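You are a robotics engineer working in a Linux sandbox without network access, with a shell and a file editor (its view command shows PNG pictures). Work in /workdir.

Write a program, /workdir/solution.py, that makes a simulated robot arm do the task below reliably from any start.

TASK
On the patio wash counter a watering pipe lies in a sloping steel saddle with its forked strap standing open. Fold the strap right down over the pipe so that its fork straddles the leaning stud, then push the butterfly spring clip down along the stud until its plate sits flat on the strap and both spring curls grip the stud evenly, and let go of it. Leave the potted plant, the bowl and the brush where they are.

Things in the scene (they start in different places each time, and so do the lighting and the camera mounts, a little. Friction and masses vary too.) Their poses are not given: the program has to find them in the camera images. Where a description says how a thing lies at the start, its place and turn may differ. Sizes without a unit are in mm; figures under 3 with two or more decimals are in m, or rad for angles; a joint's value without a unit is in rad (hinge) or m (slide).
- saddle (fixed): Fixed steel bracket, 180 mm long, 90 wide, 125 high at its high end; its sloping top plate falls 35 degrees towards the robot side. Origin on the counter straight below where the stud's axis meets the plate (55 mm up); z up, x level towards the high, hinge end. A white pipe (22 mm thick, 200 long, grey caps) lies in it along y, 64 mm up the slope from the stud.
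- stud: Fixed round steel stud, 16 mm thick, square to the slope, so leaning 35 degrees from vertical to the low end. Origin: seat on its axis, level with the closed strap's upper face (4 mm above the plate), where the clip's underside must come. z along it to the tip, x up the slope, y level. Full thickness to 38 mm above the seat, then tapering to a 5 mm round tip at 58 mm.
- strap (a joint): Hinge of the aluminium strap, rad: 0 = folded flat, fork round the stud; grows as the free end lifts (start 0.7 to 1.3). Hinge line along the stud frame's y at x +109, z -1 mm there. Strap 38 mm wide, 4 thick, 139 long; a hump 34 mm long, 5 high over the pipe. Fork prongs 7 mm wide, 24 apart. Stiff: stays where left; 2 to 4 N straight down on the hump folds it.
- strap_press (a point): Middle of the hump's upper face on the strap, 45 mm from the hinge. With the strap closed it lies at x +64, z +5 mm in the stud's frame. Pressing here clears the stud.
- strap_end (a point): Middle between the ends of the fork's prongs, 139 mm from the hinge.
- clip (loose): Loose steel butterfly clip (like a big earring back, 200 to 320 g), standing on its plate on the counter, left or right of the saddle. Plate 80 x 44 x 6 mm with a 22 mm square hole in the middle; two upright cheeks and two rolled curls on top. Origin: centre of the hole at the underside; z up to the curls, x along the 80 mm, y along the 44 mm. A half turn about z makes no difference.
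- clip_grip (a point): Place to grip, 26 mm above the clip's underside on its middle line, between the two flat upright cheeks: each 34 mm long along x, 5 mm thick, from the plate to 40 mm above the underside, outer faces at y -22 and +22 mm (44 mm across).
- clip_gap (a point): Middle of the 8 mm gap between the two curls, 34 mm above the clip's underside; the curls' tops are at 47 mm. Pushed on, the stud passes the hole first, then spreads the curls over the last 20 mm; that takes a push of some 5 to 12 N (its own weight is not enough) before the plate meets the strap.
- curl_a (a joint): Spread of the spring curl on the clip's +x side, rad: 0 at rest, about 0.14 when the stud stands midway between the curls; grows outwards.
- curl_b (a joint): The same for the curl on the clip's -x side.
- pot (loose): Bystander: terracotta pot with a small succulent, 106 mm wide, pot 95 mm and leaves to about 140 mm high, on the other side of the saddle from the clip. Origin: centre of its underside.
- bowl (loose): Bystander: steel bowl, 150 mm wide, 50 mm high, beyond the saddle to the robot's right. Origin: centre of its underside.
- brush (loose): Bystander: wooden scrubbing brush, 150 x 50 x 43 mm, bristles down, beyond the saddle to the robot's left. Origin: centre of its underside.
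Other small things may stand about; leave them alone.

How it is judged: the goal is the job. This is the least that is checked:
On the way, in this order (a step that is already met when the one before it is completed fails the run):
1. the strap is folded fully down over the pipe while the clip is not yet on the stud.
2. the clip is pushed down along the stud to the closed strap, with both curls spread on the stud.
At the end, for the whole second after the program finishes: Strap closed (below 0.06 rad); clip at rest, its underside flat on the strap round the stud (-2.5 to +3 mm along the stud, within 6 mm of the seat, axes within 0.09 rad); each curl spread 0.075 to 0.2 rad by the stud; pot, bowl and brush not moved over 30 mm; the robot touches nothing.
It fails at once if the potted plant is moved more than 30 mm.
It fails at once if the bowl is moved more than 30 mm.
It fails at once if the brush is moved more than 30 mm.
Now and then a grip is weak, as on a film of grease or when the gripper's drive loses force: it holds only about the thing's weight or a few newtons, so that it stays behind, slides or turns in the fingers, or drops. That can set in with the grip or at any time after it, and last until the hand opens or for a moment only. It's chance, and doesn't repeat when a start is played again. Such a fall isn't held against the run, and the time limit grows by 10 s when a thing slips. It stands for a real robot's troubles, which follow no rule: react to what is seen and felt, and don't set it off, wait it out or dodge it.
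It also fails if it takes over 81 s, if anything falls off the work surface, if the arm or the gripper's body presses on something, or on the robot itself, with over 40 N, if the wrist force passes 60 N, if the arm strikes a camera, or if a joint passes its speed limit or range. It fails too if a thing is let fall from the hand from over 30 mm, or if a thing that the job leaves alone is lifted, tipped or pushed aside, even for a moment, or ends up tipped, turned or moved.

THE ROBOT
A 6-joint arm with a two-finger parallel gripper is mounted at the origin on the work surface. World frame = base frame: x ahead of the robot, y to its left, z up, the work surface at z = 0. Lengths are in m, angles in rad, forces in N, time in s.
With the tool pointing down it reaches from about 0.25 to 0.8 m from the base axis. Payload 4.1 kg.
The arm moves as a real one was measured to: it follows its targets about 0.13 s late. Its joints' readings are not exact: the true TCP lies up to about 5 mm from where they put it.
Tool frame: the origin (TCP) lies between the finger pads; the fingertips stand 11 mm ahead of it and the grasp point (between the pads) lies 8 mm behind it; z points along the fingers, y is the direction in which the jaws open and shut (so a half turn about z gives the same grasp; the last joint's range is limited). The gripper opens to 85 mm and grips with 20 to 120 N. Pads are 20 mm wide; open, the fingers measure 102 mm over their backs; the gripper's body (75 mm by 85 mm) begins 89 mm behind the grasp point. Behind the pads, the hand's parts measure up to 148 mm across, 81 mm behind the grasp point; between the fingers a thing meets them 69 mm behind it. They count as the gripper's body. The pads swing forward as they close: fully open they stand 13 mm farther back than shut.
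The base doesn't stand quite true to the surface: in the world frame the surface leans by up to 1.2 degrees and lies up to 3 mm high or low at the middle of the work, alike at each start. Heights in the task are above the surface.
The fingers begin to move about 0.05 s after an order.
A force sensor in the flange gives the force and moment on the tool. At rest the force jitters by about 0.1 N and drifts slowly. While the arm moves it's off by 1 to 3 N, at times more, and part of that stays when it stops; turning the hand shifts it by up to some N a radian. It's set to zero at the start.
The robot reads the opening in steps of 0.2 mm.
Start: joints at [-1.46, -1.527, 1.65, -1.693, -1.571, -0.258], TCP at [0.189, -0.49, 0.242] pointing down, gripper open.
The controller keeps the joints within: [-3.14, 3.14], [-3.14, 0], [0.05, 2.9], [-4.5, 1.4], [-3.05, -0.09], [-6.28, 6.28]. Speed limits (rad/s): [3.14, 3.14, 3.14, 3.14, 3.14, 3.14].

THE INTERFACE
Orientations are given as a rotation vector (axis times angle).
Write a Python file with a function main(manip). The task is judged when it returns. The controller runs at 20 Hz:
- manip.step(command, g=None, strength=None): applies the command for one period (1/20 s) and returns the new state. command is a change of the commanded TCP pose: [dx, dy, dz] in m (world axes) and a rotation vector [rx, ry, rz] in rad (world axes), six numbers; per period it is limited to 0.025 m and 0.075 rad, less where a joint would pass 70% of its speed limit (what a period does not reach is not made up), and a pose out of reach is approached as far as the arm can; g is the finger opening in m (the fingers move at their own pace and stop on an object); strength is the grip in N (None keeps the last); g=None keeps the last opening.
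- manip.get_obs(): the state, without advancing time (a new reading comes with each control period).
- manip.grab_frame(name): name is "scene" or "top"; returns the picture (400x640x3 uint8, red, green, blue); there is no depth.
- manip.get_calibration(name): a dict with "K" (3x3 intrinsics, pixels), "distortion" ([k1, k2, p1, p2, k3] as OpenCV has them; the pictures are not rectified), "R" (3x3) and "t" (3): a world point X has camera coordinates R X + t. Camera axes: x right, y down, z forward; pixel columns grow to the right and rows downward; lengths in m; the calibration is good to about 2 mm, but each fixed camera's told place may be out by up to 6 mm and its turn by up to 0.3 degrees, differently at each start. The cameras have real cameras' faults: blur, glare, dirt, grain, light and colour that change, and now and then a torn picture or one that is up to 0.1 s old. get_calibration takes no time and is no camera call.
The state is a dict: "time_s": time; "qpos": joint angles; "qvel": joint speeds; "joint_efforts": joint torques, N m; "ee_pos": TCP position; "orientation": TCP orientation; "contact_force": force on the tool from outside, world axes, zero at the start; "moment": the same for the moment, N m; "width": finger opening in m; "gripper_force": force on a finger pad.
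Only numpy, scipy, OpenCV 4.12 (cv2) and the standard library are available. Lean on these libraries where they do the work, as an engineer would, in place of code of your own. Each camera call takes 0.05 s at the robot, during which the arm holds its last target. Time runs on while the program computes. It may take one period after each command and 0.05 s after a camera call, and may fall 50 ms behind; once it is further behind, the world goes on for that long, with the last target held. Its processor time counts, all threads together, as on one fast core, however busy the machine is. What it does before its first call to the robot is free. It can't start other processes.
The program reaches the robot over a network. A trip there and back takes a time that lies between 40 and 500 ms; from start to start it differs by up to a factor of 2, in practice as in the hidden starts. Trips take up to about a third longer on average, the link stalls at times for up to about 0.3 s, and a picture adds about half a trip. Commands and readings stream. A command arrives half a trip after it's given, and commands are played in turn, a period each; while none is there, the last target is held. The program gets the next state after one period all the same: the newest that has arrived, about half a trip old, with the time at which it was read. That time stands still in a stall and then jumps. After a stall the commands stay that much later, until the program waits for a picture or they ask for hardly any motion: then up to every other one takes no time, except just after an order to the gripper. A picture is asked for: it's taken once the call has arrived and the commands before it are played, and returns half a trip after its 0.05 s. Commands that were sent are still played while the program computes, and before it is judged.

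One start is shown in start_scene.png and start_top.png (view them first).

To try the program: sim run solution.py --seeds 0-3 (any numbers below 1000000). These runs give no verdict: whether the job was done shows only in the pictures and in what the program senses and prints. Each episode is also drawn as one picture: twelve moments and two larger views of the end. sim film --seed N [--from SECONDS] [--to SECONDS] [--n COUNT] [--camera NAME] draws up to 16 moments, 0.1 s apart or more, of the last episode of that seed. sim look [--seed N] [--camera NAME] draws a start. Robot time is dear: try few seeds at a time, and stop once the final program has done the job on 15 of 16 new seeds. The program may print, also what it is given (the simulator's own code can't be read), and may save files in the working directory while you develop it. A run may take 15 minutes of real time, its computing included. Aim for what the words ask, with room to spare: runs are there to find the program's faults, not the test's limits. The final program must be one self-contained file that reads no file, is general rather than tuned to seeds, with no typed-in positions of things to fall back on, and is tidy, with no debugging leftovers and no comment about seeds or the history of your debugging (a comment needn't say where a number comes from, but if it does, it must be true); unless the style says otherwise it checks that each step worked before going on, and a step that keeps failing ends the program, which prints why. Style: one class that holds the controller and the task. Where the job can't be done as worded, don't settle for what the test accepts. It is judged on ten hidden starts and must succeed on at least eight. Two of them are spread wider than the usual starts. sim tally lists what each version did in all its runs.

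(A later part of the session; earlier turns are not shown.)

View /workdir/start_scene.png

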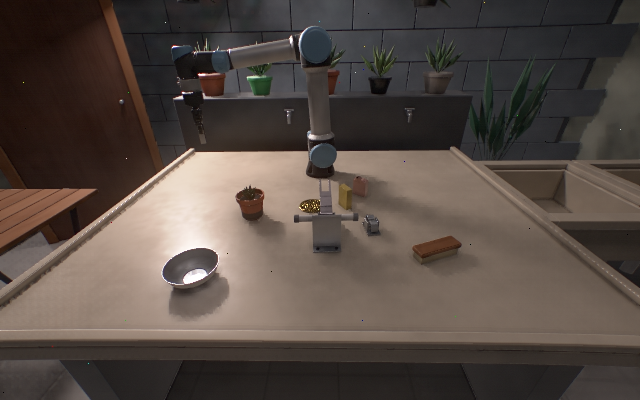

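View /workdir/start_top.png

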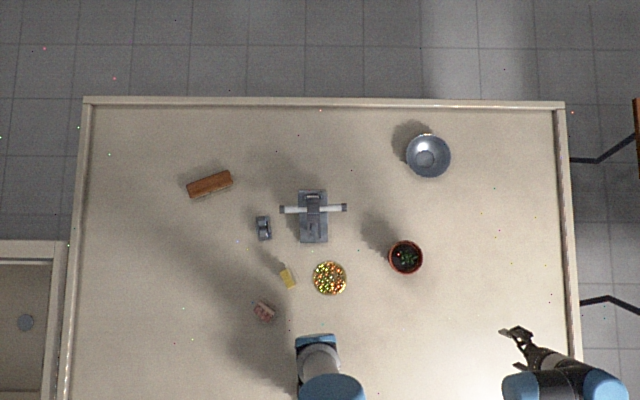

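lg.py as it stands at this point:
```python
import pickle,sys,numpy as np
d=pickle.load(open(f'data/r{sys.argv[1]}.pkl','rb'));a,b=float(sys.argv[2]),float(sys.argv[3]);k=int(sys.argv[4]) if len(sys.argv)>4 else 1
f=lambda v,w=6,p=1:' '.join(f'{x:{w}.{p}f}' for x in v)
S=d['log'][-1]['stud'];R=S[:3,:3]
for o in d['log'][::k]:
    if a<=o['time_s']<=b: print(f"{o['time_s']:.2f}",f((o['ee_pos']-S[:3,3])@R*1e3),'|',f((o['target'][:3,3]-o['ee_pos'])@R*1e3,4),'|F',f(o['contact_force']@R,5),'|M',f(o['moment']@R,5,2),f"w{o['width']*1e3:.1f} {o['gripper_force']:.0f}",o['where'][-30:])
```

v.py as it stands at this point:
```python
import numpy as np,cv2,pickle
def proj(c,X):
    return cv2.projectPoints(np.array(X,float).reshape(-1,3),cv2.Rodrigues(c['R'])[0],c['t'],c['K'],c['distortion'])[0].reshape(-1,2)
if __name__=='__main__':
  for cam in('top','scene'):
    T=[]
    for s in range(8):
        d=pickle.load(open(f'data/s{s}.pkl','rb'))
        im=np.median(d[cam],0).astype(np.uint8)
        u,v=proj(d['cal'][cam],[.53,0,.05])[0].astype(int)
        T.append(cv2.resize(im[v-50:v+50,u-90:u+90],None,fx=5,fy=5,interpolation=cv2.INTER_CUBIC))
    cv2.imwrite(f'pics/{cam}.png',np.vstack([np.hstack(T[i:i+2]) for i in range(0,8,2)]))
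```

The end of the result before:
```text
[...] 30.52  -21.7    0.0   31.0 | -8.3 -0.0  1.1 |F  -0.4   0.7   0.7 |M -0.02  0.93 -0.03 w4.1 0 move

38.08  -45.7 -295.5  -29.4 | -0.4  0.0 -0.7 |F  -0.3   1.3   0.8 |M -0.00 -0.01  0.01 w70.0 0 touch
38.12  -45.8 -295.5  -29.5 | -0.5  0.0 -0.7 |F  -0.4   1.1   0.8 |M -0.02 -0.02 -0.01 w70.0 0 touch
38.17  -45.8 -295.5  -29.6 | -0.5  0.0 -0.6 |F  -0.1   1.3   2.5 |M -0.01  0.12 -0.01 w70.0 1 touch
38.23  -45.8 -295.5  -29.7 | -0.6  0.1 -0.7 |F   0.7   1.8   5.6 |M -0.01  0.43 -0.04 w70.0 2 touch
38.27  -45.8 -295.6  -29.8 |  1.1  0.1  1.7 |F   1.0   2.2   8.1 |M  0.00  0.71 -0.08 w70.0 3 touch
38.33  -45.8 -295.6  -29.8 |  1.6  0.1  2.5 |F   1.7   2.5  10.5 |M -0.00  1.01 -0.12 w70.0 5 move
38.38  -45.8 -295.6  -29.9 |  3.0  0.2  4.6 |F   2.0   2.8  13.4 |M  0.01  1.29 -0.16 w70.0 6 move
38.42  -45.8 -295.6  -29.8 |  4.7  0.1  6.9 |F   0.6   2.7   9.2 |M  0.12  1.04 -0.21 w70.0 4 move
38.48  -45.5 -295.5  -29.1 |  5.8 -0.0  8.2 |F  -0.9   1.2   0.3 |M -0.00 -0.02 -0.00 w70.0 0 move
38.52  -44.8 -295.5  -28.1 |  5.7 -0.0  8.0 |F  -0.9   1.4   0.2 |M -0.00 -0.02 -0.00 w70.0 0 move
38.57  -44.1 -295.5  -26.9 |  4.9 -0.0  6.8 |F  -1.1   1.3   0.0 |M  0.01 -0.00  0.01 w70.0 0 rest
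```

```bash
cd /workdir; python3 lg.py 2 38.5 60 3
```

View /workdir/pics/film_10_2.png

```bash
cd /workdir; cat > fr.py <<'E'
import pickle,sys,numpy as np,cv2
from v import proj
rows=[]
for s in sys.argv[1:]:
  d=pickle.load(open(f'data/r{s}.pkl','rb'));S=d['log'][-1]['stud'];T=[]
  for k in sorted({f[0] for f in d['frames']})[-2:]:
    for cam in('top','scene'):
        im=np.median([f[2] for f in d['frames'] if f[0]==k and f[1]==cam],0).astype('u1')[...,::-1]
        u,v=proj(d['cal'][cam],S[:3,3]+S[:3,2]*.05)[0].astype(int)
        T.append(cv2.resize(im[v-32:v+32,u-32:u+32],None,fx=6,fy=6,interpolation=cv2.INTER_CUBIC))
  rows.append(np.hstack(T))
cv2.imwrite('pics/a.jpg',np.vstack(rows))
E
python3 fr.py 2
```

View /workdir/pics/a.jpg

```text
38.52  -44.8 -295.5  -28.1 |  5.7 -0.0  8.0 |F  -0.9   1.4   0.2 |M -0.00 -0.02 -0.00 w70.0 0 move
38.67  -41.2 -295.5  -23.0 |  2.0  0.0  2.9 |F  -1.0   1.2   0.7 |M  0.00 -0.02  0.00 w70.0 0 rest
38.83  -39.3 -295.5  -20.4 |  0.2  0.0  0.3 |F  -1.0   1.4   0.5 |M -0.00 -0.01 -0.00 w70.0 0 jaws/rest
38.97  -39.1 -295.5  -20.1 | -0.0  0.0  0.0 |F  -1.1   1.4   0.4 |M -0.00 -0.01  0.00 w61.6 0 jaws/rest
39.12  -38.5 -295.6  -19.9 | -0.7  0.2 -0.2 |F   5.1   1.6   9.2 |M  0.16  0.24 -0.11 w41.9 54 jaws/rest
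39.27  -38.5 -295.6  -19.9 | -0.1  0.2  0.7 |F   3.3   1.7   6.5 |M  0.14  0.11 -0.09 w41.9 53 move
39.42  -38.5 -295.6  -19.9 |  5.8  0.1  9.0 |F   1.5   1.2   1.5 |M -0.04 -0.30  0.02 w41.9 53 move
39.58  -36.8 -295.4  -16.2 |  6.3 -0.1  8.4 |F  -3.2   0.9  -2.3 |M  0.00 -0.02 -0.00 w41.9 52 settle/rest
39.73  -32.0 -295.5   -9.7 |  1.4 -0.0  1.9 |F  -2.1   1.2  -1.7 |M -0.01 -0.01  0.00 w41.9 52 settle/rest
39.88  -30.9 -295.4   -8.1 |  0.3 -0.0  0.2 |F  -2.6   1.3  -1.8 |M -0.02 -0.02  0.01 w41.9 52 settle/rest
40.02  -30.8 -295.4   -7.9 |  0.3 -0.1  0.1 |F  -2.8   1.2  -1.8 |M -0.02 -0.02  0.01 w41.9 52 rest
40.17  -30.8 -295.4   -7.9 |  0.9 -0.1  1.0 |F  -2.9   1.3  -1.9 |M  0.01 -0.01  0.01 w41.9 52 move
40.33  -30.8 -295.4   -7.8 |  9.9 -0.1 13.7 |F  -3.0   1.4  -2.2 |M  0.00  0.01  0.00 w41.9 52 move
40.48  -27.5 -295.3   -2.8 | 23.5 -0.1 32.9 |F  -3.4   0.9  -2.6 |M -0.02 -0.01  0.00 w41.9 52 move
40.62  -15.6 -295.4   14.0 | 30.6 -0.1 43.3 |F  -2.8   1.6  -2.3 |M -0.02 -0.03  0.00 w41.9 52 move
40.77    2.3 -295.5   39.0 | 27.5  0.1 39.4 |F  -2.4   1.4  -2.2 |M -0.01 -0.03  0.01 w41.9 52 move
40.92   20.1 -295.6   64.1 | 15.3  0.1 22.3 |F  -1.8   1.9  -2.0 |M -0.01 -0.00  0.01 w41.9 52 move
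41.08   31.8 -295.6   80.9 |  2.9  6.4  5.7 |F  -1.7   0.8  -1.1 |M -0.01 -0.01  0.01 w41.9 52 move
41.23   34.7 -293.7   85.7 | -2.3 23.1  1.4 |F  -2.0   0.6  -1.2 |M -0.10 -0.03  0.06 w41.9 52 move
41.38   33.7 -282.9   86.5 | -4.8 41.4  1.5 |F  -2.7  -0.1  -1.5 |M -0.13  0.01  0.08 w41.9 52 move
41.52   31.2 -260.9   87.1 | -6.7 56.6  1.9 |F  -1.4  -0.7  -2.5 |M -0.15  0.12  0.09 w41.9 52 move
41.67   27.5 -229.1   87.9 | -8.1 66.9  2.3 |F  -1.8  -0.3  -1.9 |M -0.18  0.29  0.07 w41.9 52 move
41.83   23.0 -190.4   88.9 | -8.7 71.5  2.6 |F  -3.0   0.1  -2.3 |M -0.16  0.50  0.08 w41.9 52 move
41.98   17.9 -148.1   89.9 | -8.6 70.0  2.8 |F  -2.0   1.2  -0.9 |M -0.15  0.74  0.06 w41.9 52 move
42.12   12.8 -105.7   91.0 | -7.6 62.4  2.7 |F  -2.4   0.9  -1.4 |M -0.10  0.95  0.04 w41.9 52 move
42.27    7.9  -66.9   92.1 | -5.8 49.5  2.3 |F  -1.3   0.5  -1.3 |M -0.04  1.16  0.01 w41.9 52 move
42.42    3.9  -35.1   93.3 | -3.6 32.2  1.6 |F  -2.4   1.4  -1.9 |M  0.04  1.33 -0.00 w41.9 52 move
42.58    1.1  -12.8   94.1 | -1.1 12.8  0.8 |F  -2.1   1.5  -1.7 |M  0.11  1.42 -0.01 w41.9 52 settle/rest
42.73   -0.3   -2.2   94.6 |  0.3  2.2  0.4 |F  -2.7   1.2  -1.7 |M  0.09  1.47 -0.02 w41.9 52 settle/rest
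42.88   -0.5   -0.2   94.7 |  0.5  0.2  0.2 |F  -1.9   0.4  -1.7 |M -0.01  1.44 -0.03 w41.9 52 settle/rest
44.31   -0.4   -0.0   94.7 |  0.4  0.0 -3.4 |F  -2.2   0.3  -1.4 |M -0.01  1.43 -0.03 w41.9 52 move
44.46   -0.3   -0.0   93.2 |  0.3  0.0 -13.7 |F  -2.0   0.4  -0.3 |M -0.01  1.44 -0.03 w41.9 52 move
44.61   -0.3    0.0   84.4 |  0.3 -0.0 -8.5 |F  -2.0   0.5  -1.6 |M -0.02  1.45 -0.03 w41.9 52 settle/rest
44.76   -0.6   -0.1   77.1 |  0.6  0.1 -1.1 |F  -1.8   0.9  -1.7 |M -0.03  1.45 -0.04 w41.9 52 settle/rest
44.91   -0.5   -0.1   75.9 |  0.5  0.1  0.1 |F  -2.2   0.6  -1.2 |M -0.03  1.45 -0.02 w41.9 52 settle/rest
45.06   -0.4   -0.1   75.8 |  0.4  0.1  0.2 |F  -2.1   0.8  -1.3 |M -0.03  1.43 -0.03 w41.9 52 rest
45.21   -0.4   -0.1   75.8 |  0.4  0.1 -0.0 |F  -2.2   0.9  -1.1 |M -0.03  1.43 -0.05 w41.9 52 
45.35   -0.4   -0.0   75.7 |  0.4  0.0 -0.2 |F  -2.2   0.8  -1.1 |M -0.02  1.44 -0.02 w41.9 52 
45.49   -0.4   -0.0   75.4 |  0.4  0.0 -0.3 |F  -2.1   0.9  -1.3 |M -0.03  1.45 -0.03 w41.9 52 
45.66   -0.4   -0.0   75.1 |  0.4  0.0 -0.2 |F  -1.9   0.8  -1.2 |M -0.02  1.45 -0.03 w41.9 52 
45.81   -0.4   -0.0   75.0 |  0.4  0.0 -0.3 |F  -2.0   1.0  -1.2 |M -0.03  1.43 -0.03 w41.9 52 
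45.95   -0.4   -0.0   74.7 |  0.4  0.0 -0.3 |F  -1.9   0.8  -1.3 |M -0.02  1.43 -0.04 w41.9 52 
46.11   -0.4   -0.0   74.4 |  0.4  0.0 -0.3 |F  -2.0   0.6  -1.3 |M -0.02  1.44 -0.03 w41.9 52 
46.26   -0.4   -0.0   74.1 |  0.4  0.0 -0.3 |F  -1.8   0.6  -1.3 |M -0.03  1.43 -0.02 w41.9 52 
46.41   -0.4   -0.0   73.8 |  0.4  0.0 -0.3 |F  -1.9   1.0  -1.2 |M -0.01  1.44 -0.03 w41.9 52 
46.56   -0.4   -0.1   73.5 |  0.4  0.1 -0.3 |F  -2.1   0.7  -1.6 |M -0.01  1.45 -0.02 w41.9 52 
46.71   -0.4   -0.1   73.2 |  0.4  0.1 -0.3 |F  -2.0   0.9  -1.3 |M -0.03  1.44 -0.04 w41.9 52 
46.86   -0.4   -0.0   72.9 |  0.4  0.0 -0.3 |F  -1.9   0.8  -1.4 |M -0.03  1.43 -0.03 w41.9 52 
47.01   -0.4   -0.1   72.6 |  0.4  0.1 -0.3 |F  -1.9   0.9  -1.5 |M -0.02  1.45 -0.03 w41.9 52 
47.15   -0.4   -0.0   72.3 |  0.4  0.0 -0.3 |F  -2.0   0.8  -1.5 |M -0.03  1.45 -0.04 w41.9 52 
47.31   -0.4   -0.0   72.0 |  0.4  0.0 -0.3 |F  -1.9   1.0  -1.6 |M -0.03  1.44 -0.01 w41.9 52 
47.46   -0.4   -0.0   71.7 |  0.4  0.0 -0.3 |F  -1.8   0.6  -1.3 |M -0.02  1.45 -0.02 w41.9 52 
47.61   -0.4   -0.0   71.4 |  0.4  0.0 -0.3 |F  -2.0   0.7  -1.3 |M -0.03  1.45 -0.02 w41.9 52 
47.76   -0.4   -0.1   71.1 |  0.4  0.1 -0.3 |F  -2.1   0.6  -1.2 |M -0.02  1.45 -0.03 w41.9 52 
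47.91   -0.4   -0.0   70.8 |  0.4  0.0 -0.3 |F  -2.0   0.9  -1.3 |M -0.04  1.45 -0.04 w41.9 52 
48.06   -0.4   -0.1   70.5 |  0.4  0.1 -0.3 |F  -1.9   0.7  -1.3 |M -0.03  1.44 -0.03 w41.9 52 
48.21   -0.4   -0.0   70.2 |  0.4  0.0 -0.3 |F  -2.0   0.9  -1.5 |M -0.01  1.44 -0.03 w41.9 52 
48.36   -0.4   -0.1   69.9 |  0.4  0.1 -0.3 |F  -1.7   0.8  -1.6 |M -0.03  1.45 -0.02 w41.9 52 
48.51   -0.4   -0.0   69.6 |  0.4  0.0 -0.3 |F  -1.7   0.7  -1.3 |M -0.02  1.45 -0.02 w41.9 52 
48.66   -0.4   -0.1   69.3 |  0.4  0.1 -0.3 |F  -2.0   0.7  -1.5 |M -0.02  1.44 -0.02 w41.9 52 
48.81   -0.4   -0.0   69.0 |  0.4  0.0 -0.3 |F  -1.8   0.8  -1.4 |M -0.01  1.45 -0.03 w41.9 52 
48.96   -0.4   -0.0   68.7 |  0.4  0.0 -0.9 |F  -1.9   1.0  -1.3 |M -0.02  1.44 -0.03 w41.9 52 
49.11   -0.4   -0.0   68.3 |  0.4  0.0 -1.7 |F  -1.9   1.2  -1.4 |M -0.02  1.44 -0.03 w41.9 52 
49.26   -0.4   -0.0   67.2 |  0.4  0.0 -1.9 |F  -1.9   0.9  -1.3 |M -0.02  1.44 -0.02 w41.9 52 
49.41   -0.4   -0.0   66.0 |  0.4  0.0 -1.9 |F  -2.1   0.8  -1.6 |M -0.01  1.45 -0.03 w41.9 52 
49.56   -0.4   -0.1   64.8 |  0.4  0.1 -1.9 |F  -1.8   1.0  -1.5 |M -0.02  1.44 -0.03 w41.9 52 
49.71   -0.4   -0.0   63.6 |  0.4  0.0 -1.9 |F  -2.0   1.1  -1.4 |M -0.03  1.43 -0.02 w41.9 52 
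49.86   -0.4   -0.1   62.4 |  0.4  0.1 -1.9 |F  -2.1   1.1  -1.3 |M -0.02  1.43 -0.03 w41.9 52 
50.01   -0.4   -0.0   61.2 |  0.4  0.0 -1.9 |F  -1.7   0.6  -1.4 |M -0.03  1.43 -0.02 w41.9 52 
50.16   -0.4   -0.0   60.0 |  0.4  0.0 -1.9 |F  -1.9   0.8  -1.5 |M -0.01  1.44 -0.03 w41.9 52 
50.31   -0.4   -0.0   58.8 |  0.4  0.0 -1.9 |F  -2.0   1.1  -0.9 |M -0.01  1.44 -0.02 w41.9 52 
50.46   -0.4   -0.0   57.6 |  0.4  0.0 -1.9 |F  -1.9   1.1  -1.3 |M -0.03  1.45 -0.02 w41.9 52 
50.61   -0.4   -0.0   56.4 |  0.4  0.0 -1.9 |F  -1.8   0.7  -1.3 |M -0.03  1.44 -0.03 w41.9 52 
50.76   -0.4   -0.0   55.2 |  0.4  0.0 -1.9 |F  -2.1   1.0  -1.5 |M -0.03  1.44 -0.03 w41.9 52 
50.91   -0.4   -0.0   54.0 |  0.4  0.0 -1.9 |F  -1.9   1.0  -1.3 |M -0.05  1.44 -0.04 w41.9 52 
51.06   -0.4   -0.1   52.8 |  0.4  0.1 -1.9 |F  -2.2   1.1  -1.3 |M -0.03  1.44 -0.03 w41.9 52 
51.20   -0.4   -0.0   51.7 |  0.4  0.0 -2.0 |F  -2.3   0.9  -1.4 |M -0.03  1.44 -0.04 w41.9 52 
51.36   -0.4   -0.0   50.4 |  0.4  0.0 -1.9 |F  -2.1   1.0  -1.5 |M -0.02  1.45 -0.03 w41.9 52 
51.51   -0.4   -0.0   49.2 |  0.4  0.0 -1.9 |F  -2.1   1.0  -1.6 |M -0.03  1.43 -0.01 w41.9 52 
51.66   -0.4   -0.1   48.0 |  0.4  0.1 -1.9 |F  -1.8   0.6  -1.1 |M -0.05  1.45 -0.03 w41.9 52 
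51.81   -0.4   -0.1   46.8 |  0.4  0.1 -1.9 |F  -2.1   1.1  -1.5 |M -0.03  1.44 -0.03 w41.9 52 
51.96   -0.4   -0.1   45.6 |  0.4  0.1 -1.9 |F  -1.7   0.9  -1.0 |M -0.04  1.44 -0.03 w41.9 52 
52.11   -0.4   -0.0   44.4 |  0.4  0.0 -1.9 |F  -1.7   1.1  -1.6 |M -0.04  1.43 -0.03 w41.9 52 
52.26   -0.4   -0.0   43.2 |  0.4  0.0 -1.9 |F  -2.0   1.3  -1.3 |M -0.03  1.44 -0.04 w41.9 52 
52.41   -0.4   -0.0   42.0 |  0.4  0.0 -1.9 |F  -2.1   1.0  -1.3 |M -0.01  1.45 -0.03 w41.9 52 
52.56   -0.4   -0.0   40.8 |  0.4  0.0 -1.9 |F  -1.9   1.0  -1.3 |M -0.03  1.45 -0.03 w41.9 52 
52.71   -0.4   -0.0   39.6 |  0.4  0.0 -1.9 |F  -2.2   0.6  -1.4 |M -0.03  1.45 -0.01 w41.9 52 
52.86   -0.4   -0.1   38.4 |  0.4  0.1 -1.9 |F  -2.1   0.6  -1.3 |M -0.02  1.45 -0.03 w41.9 52 
53.01   -0.2   -0.0   37.3 |  0.2  0.0 -2.0 |F  -0.6   0.6  -0.1 |M -0.03  1.05 -0.03 w41.9 52 
53.15    0.1   -0.0   36.3 | -0.1  0.0 -1.8 |F   0.9   1.0   1.0 |M -0.01  0.59 -0.04 w41.9 53 
53.31    0.3    0.0   35.2 | -0.2 -0.0 -1.9 |F   0.3   0.7   3.4 |M -0.05  0.74 -0.03 w41.9 53 
53.46    0.1    0.1   34.2 | -0.0 -0.1 -1.8 |F  -1.6   0.9   4.3 |M -0.03  1.23 -0.03 w41.9 53 
53.61    0.1    0.1   33.0 | -0.0 -0.1 -1.8 |F  -2.0   1.2   3.6 |M -0.00  1.22 -0.03 w41.9 53 
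53.76    0.1    0.0   31.8 |  0.0 -0.0 -1.8 |F  -1.0   1.2   2.9 |M -0.01  1.21 -0.03 w41.9 53 
53.91    0.1    0.0   30.6 |  0.1 -0.0 -1.8 |F  -1.2   1.0   2.2 |M -0.01  1.21 -0.02 w41.9 53 
54.06    0.0    0.0   29.4 |  0.1 -0.0 -1.7 |F  -1.1   0.9   1.9 |M -0.02  1.19 -0.04 w41.9 53 
54.21    0.2    0.0   28.3 | -0.1 -0.0 -1.9 |F  -1.5   0.1   7.3 |M -0.21  1.26 -0.02 w41.9 53 
54.36    0.3    0.1   27.2 | -0.2 -0.1 -2.0 |F  -1.2   0.7   7.3 |M  0.01  1.25 -0.05 w41.9 53 
54.51    0.3    0.1   26.0 | -0.2 -0.1 -2.0 |F  -1.3   1.2   6.9 |M  0.04  1.30 -0.02 w41.9 53 
54.66    0.3    0.1   24.7 | -0.1 -0.1 -1.9 |F  -1.4   1.3   5.9 |M -0.00  1.25 -0.02 w41.9 53 
54.80    0.2    0.1   23.6 | -0.1 -0.1 -2.0 |F  -1.4   0.9   5.4 |M  0.01  1.24 -0.04 w41.9 53 
54.96    0.2    0.1   22.3 | -0.0 -0.1 -1.9 |F  -1.2   0.7   4.4 |M  0.01  1.23 -0.03 w41.9 53 
55.10    0.1    0.1   21.2 |  0.0 -0.1 -1.9 |F  -1.4   0.8   3.4 |M -0.00  1.22 -0.05 w41.9 53 
55.26    0.1    0.0   19.9 |  0.1 -0.0 -1.8 |F  -1.2   0.8   2.6 |M -0.01  1.22 -0.03 w41.9 53 
55.41    0.0    0.0   18.6 |  0.1 -0.0 -0.7 |F  -1.1   1.1   1.9 |M  0.00  1.20 -0.03 w41.9 53 
55.56    0.0    0.0   18.1 |  0.1 -0.0 -0.2 |F  -1.0   0.9   1.6 |M -0.01  1.16 -0.03 w41.9 53 
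55.71    0.0   -0.0   17.9 |  0.1  0.0 -0.4 |F  -1.2   0.7   1.7 |M -0.06  1.19 -0.03 w41.9 53 
55.86    0.0   -0.0   17.7 |  0.1  0.0 -0.4 |F  -0.8   0.7   1.8 |M -0.06  1.19 -0.02 w41.9 53 
56.01    0.0   -0.0   17.5 |  0.1  0.0 -0.3 |F  -1.1   0.7   1.9 |M -0.05  1.19 -0.03 w41.9 53 
56.16    0.0    0.0   17.2 |  0.1 -0.0 -0.3 |F  -1.2   0.8   1.8 |M -0.05  1.19 -0.02 w41.9 53 
56.31    0.0   -0.0   17.0 |  0.1  0.0 -0.4 |F  -1.2   0.7   1.8 |M -0.02  1.22 -0.03 w41.9 53 
56.45    0.0    0.0   16.8 |  0.1 -0.0 -0.4 |F  -1.1   1.1   1.7 |M -0.04  1.19 -0.03 w41.9 53 
56.61    0.1    0.0   16.6 |  0.0 -0.0 -0.4 |F  -2.0   0.4   5.8 |M -0.17  1.34 -0.03 w41.9 53 
56.76    0.2    0.0   16.4 | -0.1 -0.0 -0.4 |F  -2.7   0.2   8.5 |M -0.25  1.44 -0.03 w41.9 53 
56.91    0.3    0.1   16.4 | -0.1 -0.1 -0.4 |F  -2.9   0.0   9.9 |M -0.31  1.46 -0.03 w41.9 53 
57.05    0.3    0.1   16.3 | -0.2 -0.1 -0.4 |F  -3.2  -0.1  11.4 |M -0.37  1.56 -0.04 w41.9 54 
57.21    0.4    0.1   16.2 | -0.2 -0.1 -0.4 |F  -3.7  -0.1  12.9 |M -0.41  1.57 -0.04 w41.9 54 
57.36    0.4    0.1   16.2 | -0.3 -0.1 -0.4 |F  -3.9  -0.5  14.0 |M -0.44  1.64 -0.03 w41.9 54 
57.51    0.4    0.1   16.2 | -0.3 -0.1 -0.4 |F  -4.0  -0.3  14.6 |M -0.44  1.65 -0.03 w41.9 54 
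57.66    0.4    0.1   16.2 | -0.4 -0.1 -0.5 |F  -4.3  -0.4  15.1 |M -0.46  1.67 -0.04 w41.9 54 
57.81    0.4    0.1   16.1 | -0.4 -0.1 -0.5 |F  -4.4  -0.5  15.9 |M -0.48  1.70 -0.05 w41.9 54 
57.96    0.4    0.1   16.1 | -0.4 -0.1 -0.5 |F  -4.2  -0.4  16.2 |M -0.45  1.64 -0.05 w41.9 54 
58.02    0.4    0.1   16.1 | -0.5 -0.2 -0.5 |F  -4.5  -0.5  16.6 |M -0.49  1.66 -0.06 w41.9 54 
58.26    0.4    0.1   16.1 | -0.5 -0.2 -0.5 |F  -4.7  -0.3  17.8 |M -0.51  1.68 -0.06 w41.9 54 
58.41    0.4    0.1   16.1 | -0.5 -0.2 -0.6 |F  -4.5  -0.6  18.1 |M -0.53  1.71 -0.06 w41.9 54 
58.56    0.4    0.1   16.0 | -0.5 -0.2 -0.6 |F  -4.7  -0.4  18.5 |M -0.54  1.67 -0.06 w41.9 54 
58.70    0.4    0.1   16.0 | -0.6 -0.2  0.3 |F  -4.4  -0.3  19.2 |M -0.56  1.68 -0.06 w41.9 54 
58.86    0.3    0.2   16.1 | -0.5 -0.2  0.2 |F  -1.3   1.0   8.3 |M -0.08  0.67 -0.01 w41.9 53 jaws/rest
59.01   -0.1   -0.0   16.3 | -0.0 -0.0  0.0 |F  -0.5   1.0   0.9 |M -0.02  0.98 -0.04 w61.6 0 jaws/rest
59.15   -0.2   -0.1   16.3 | -0.0  0.0 -0.0 |F  -0.6   1.0   0.8 |M -0.01  0.96 -0.03 w70.0 0 jaws/rest
59.30   -0.2   -0.1   16.3 |  0.0  0.0  4.5 |F  -0.7   0.9   0.8 |M -0.01  0.97 -0.03 w70.0 0 move
59.46   -0.3   -0.1   17.6 |  0.2  0.1 24.1 |F  -0.1   0.9  -0.1 |M -0.01  0.96 -0.02 w70.0 0 move
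59.61   -0.4   -0.1   29.9 |  0.3  0.1 39.6 |F  -0.1   0.8  -0.1 |M -0.01  0.95 -0.02 w70.0 0 move
59.75   -0.0   -0.0   52.8 |  0.0  0.0 37.7 |F  -0.7   0.1   0.1 |M -0.00  0.96 -0.03 w70.0 0 move
59.91    0.3    0.1   79.2 | -0.3 -0.6 16.0 |F  -0.0   0.6   1.0 |M -0.01  0.96 -0.03 w70.0 0 move
```

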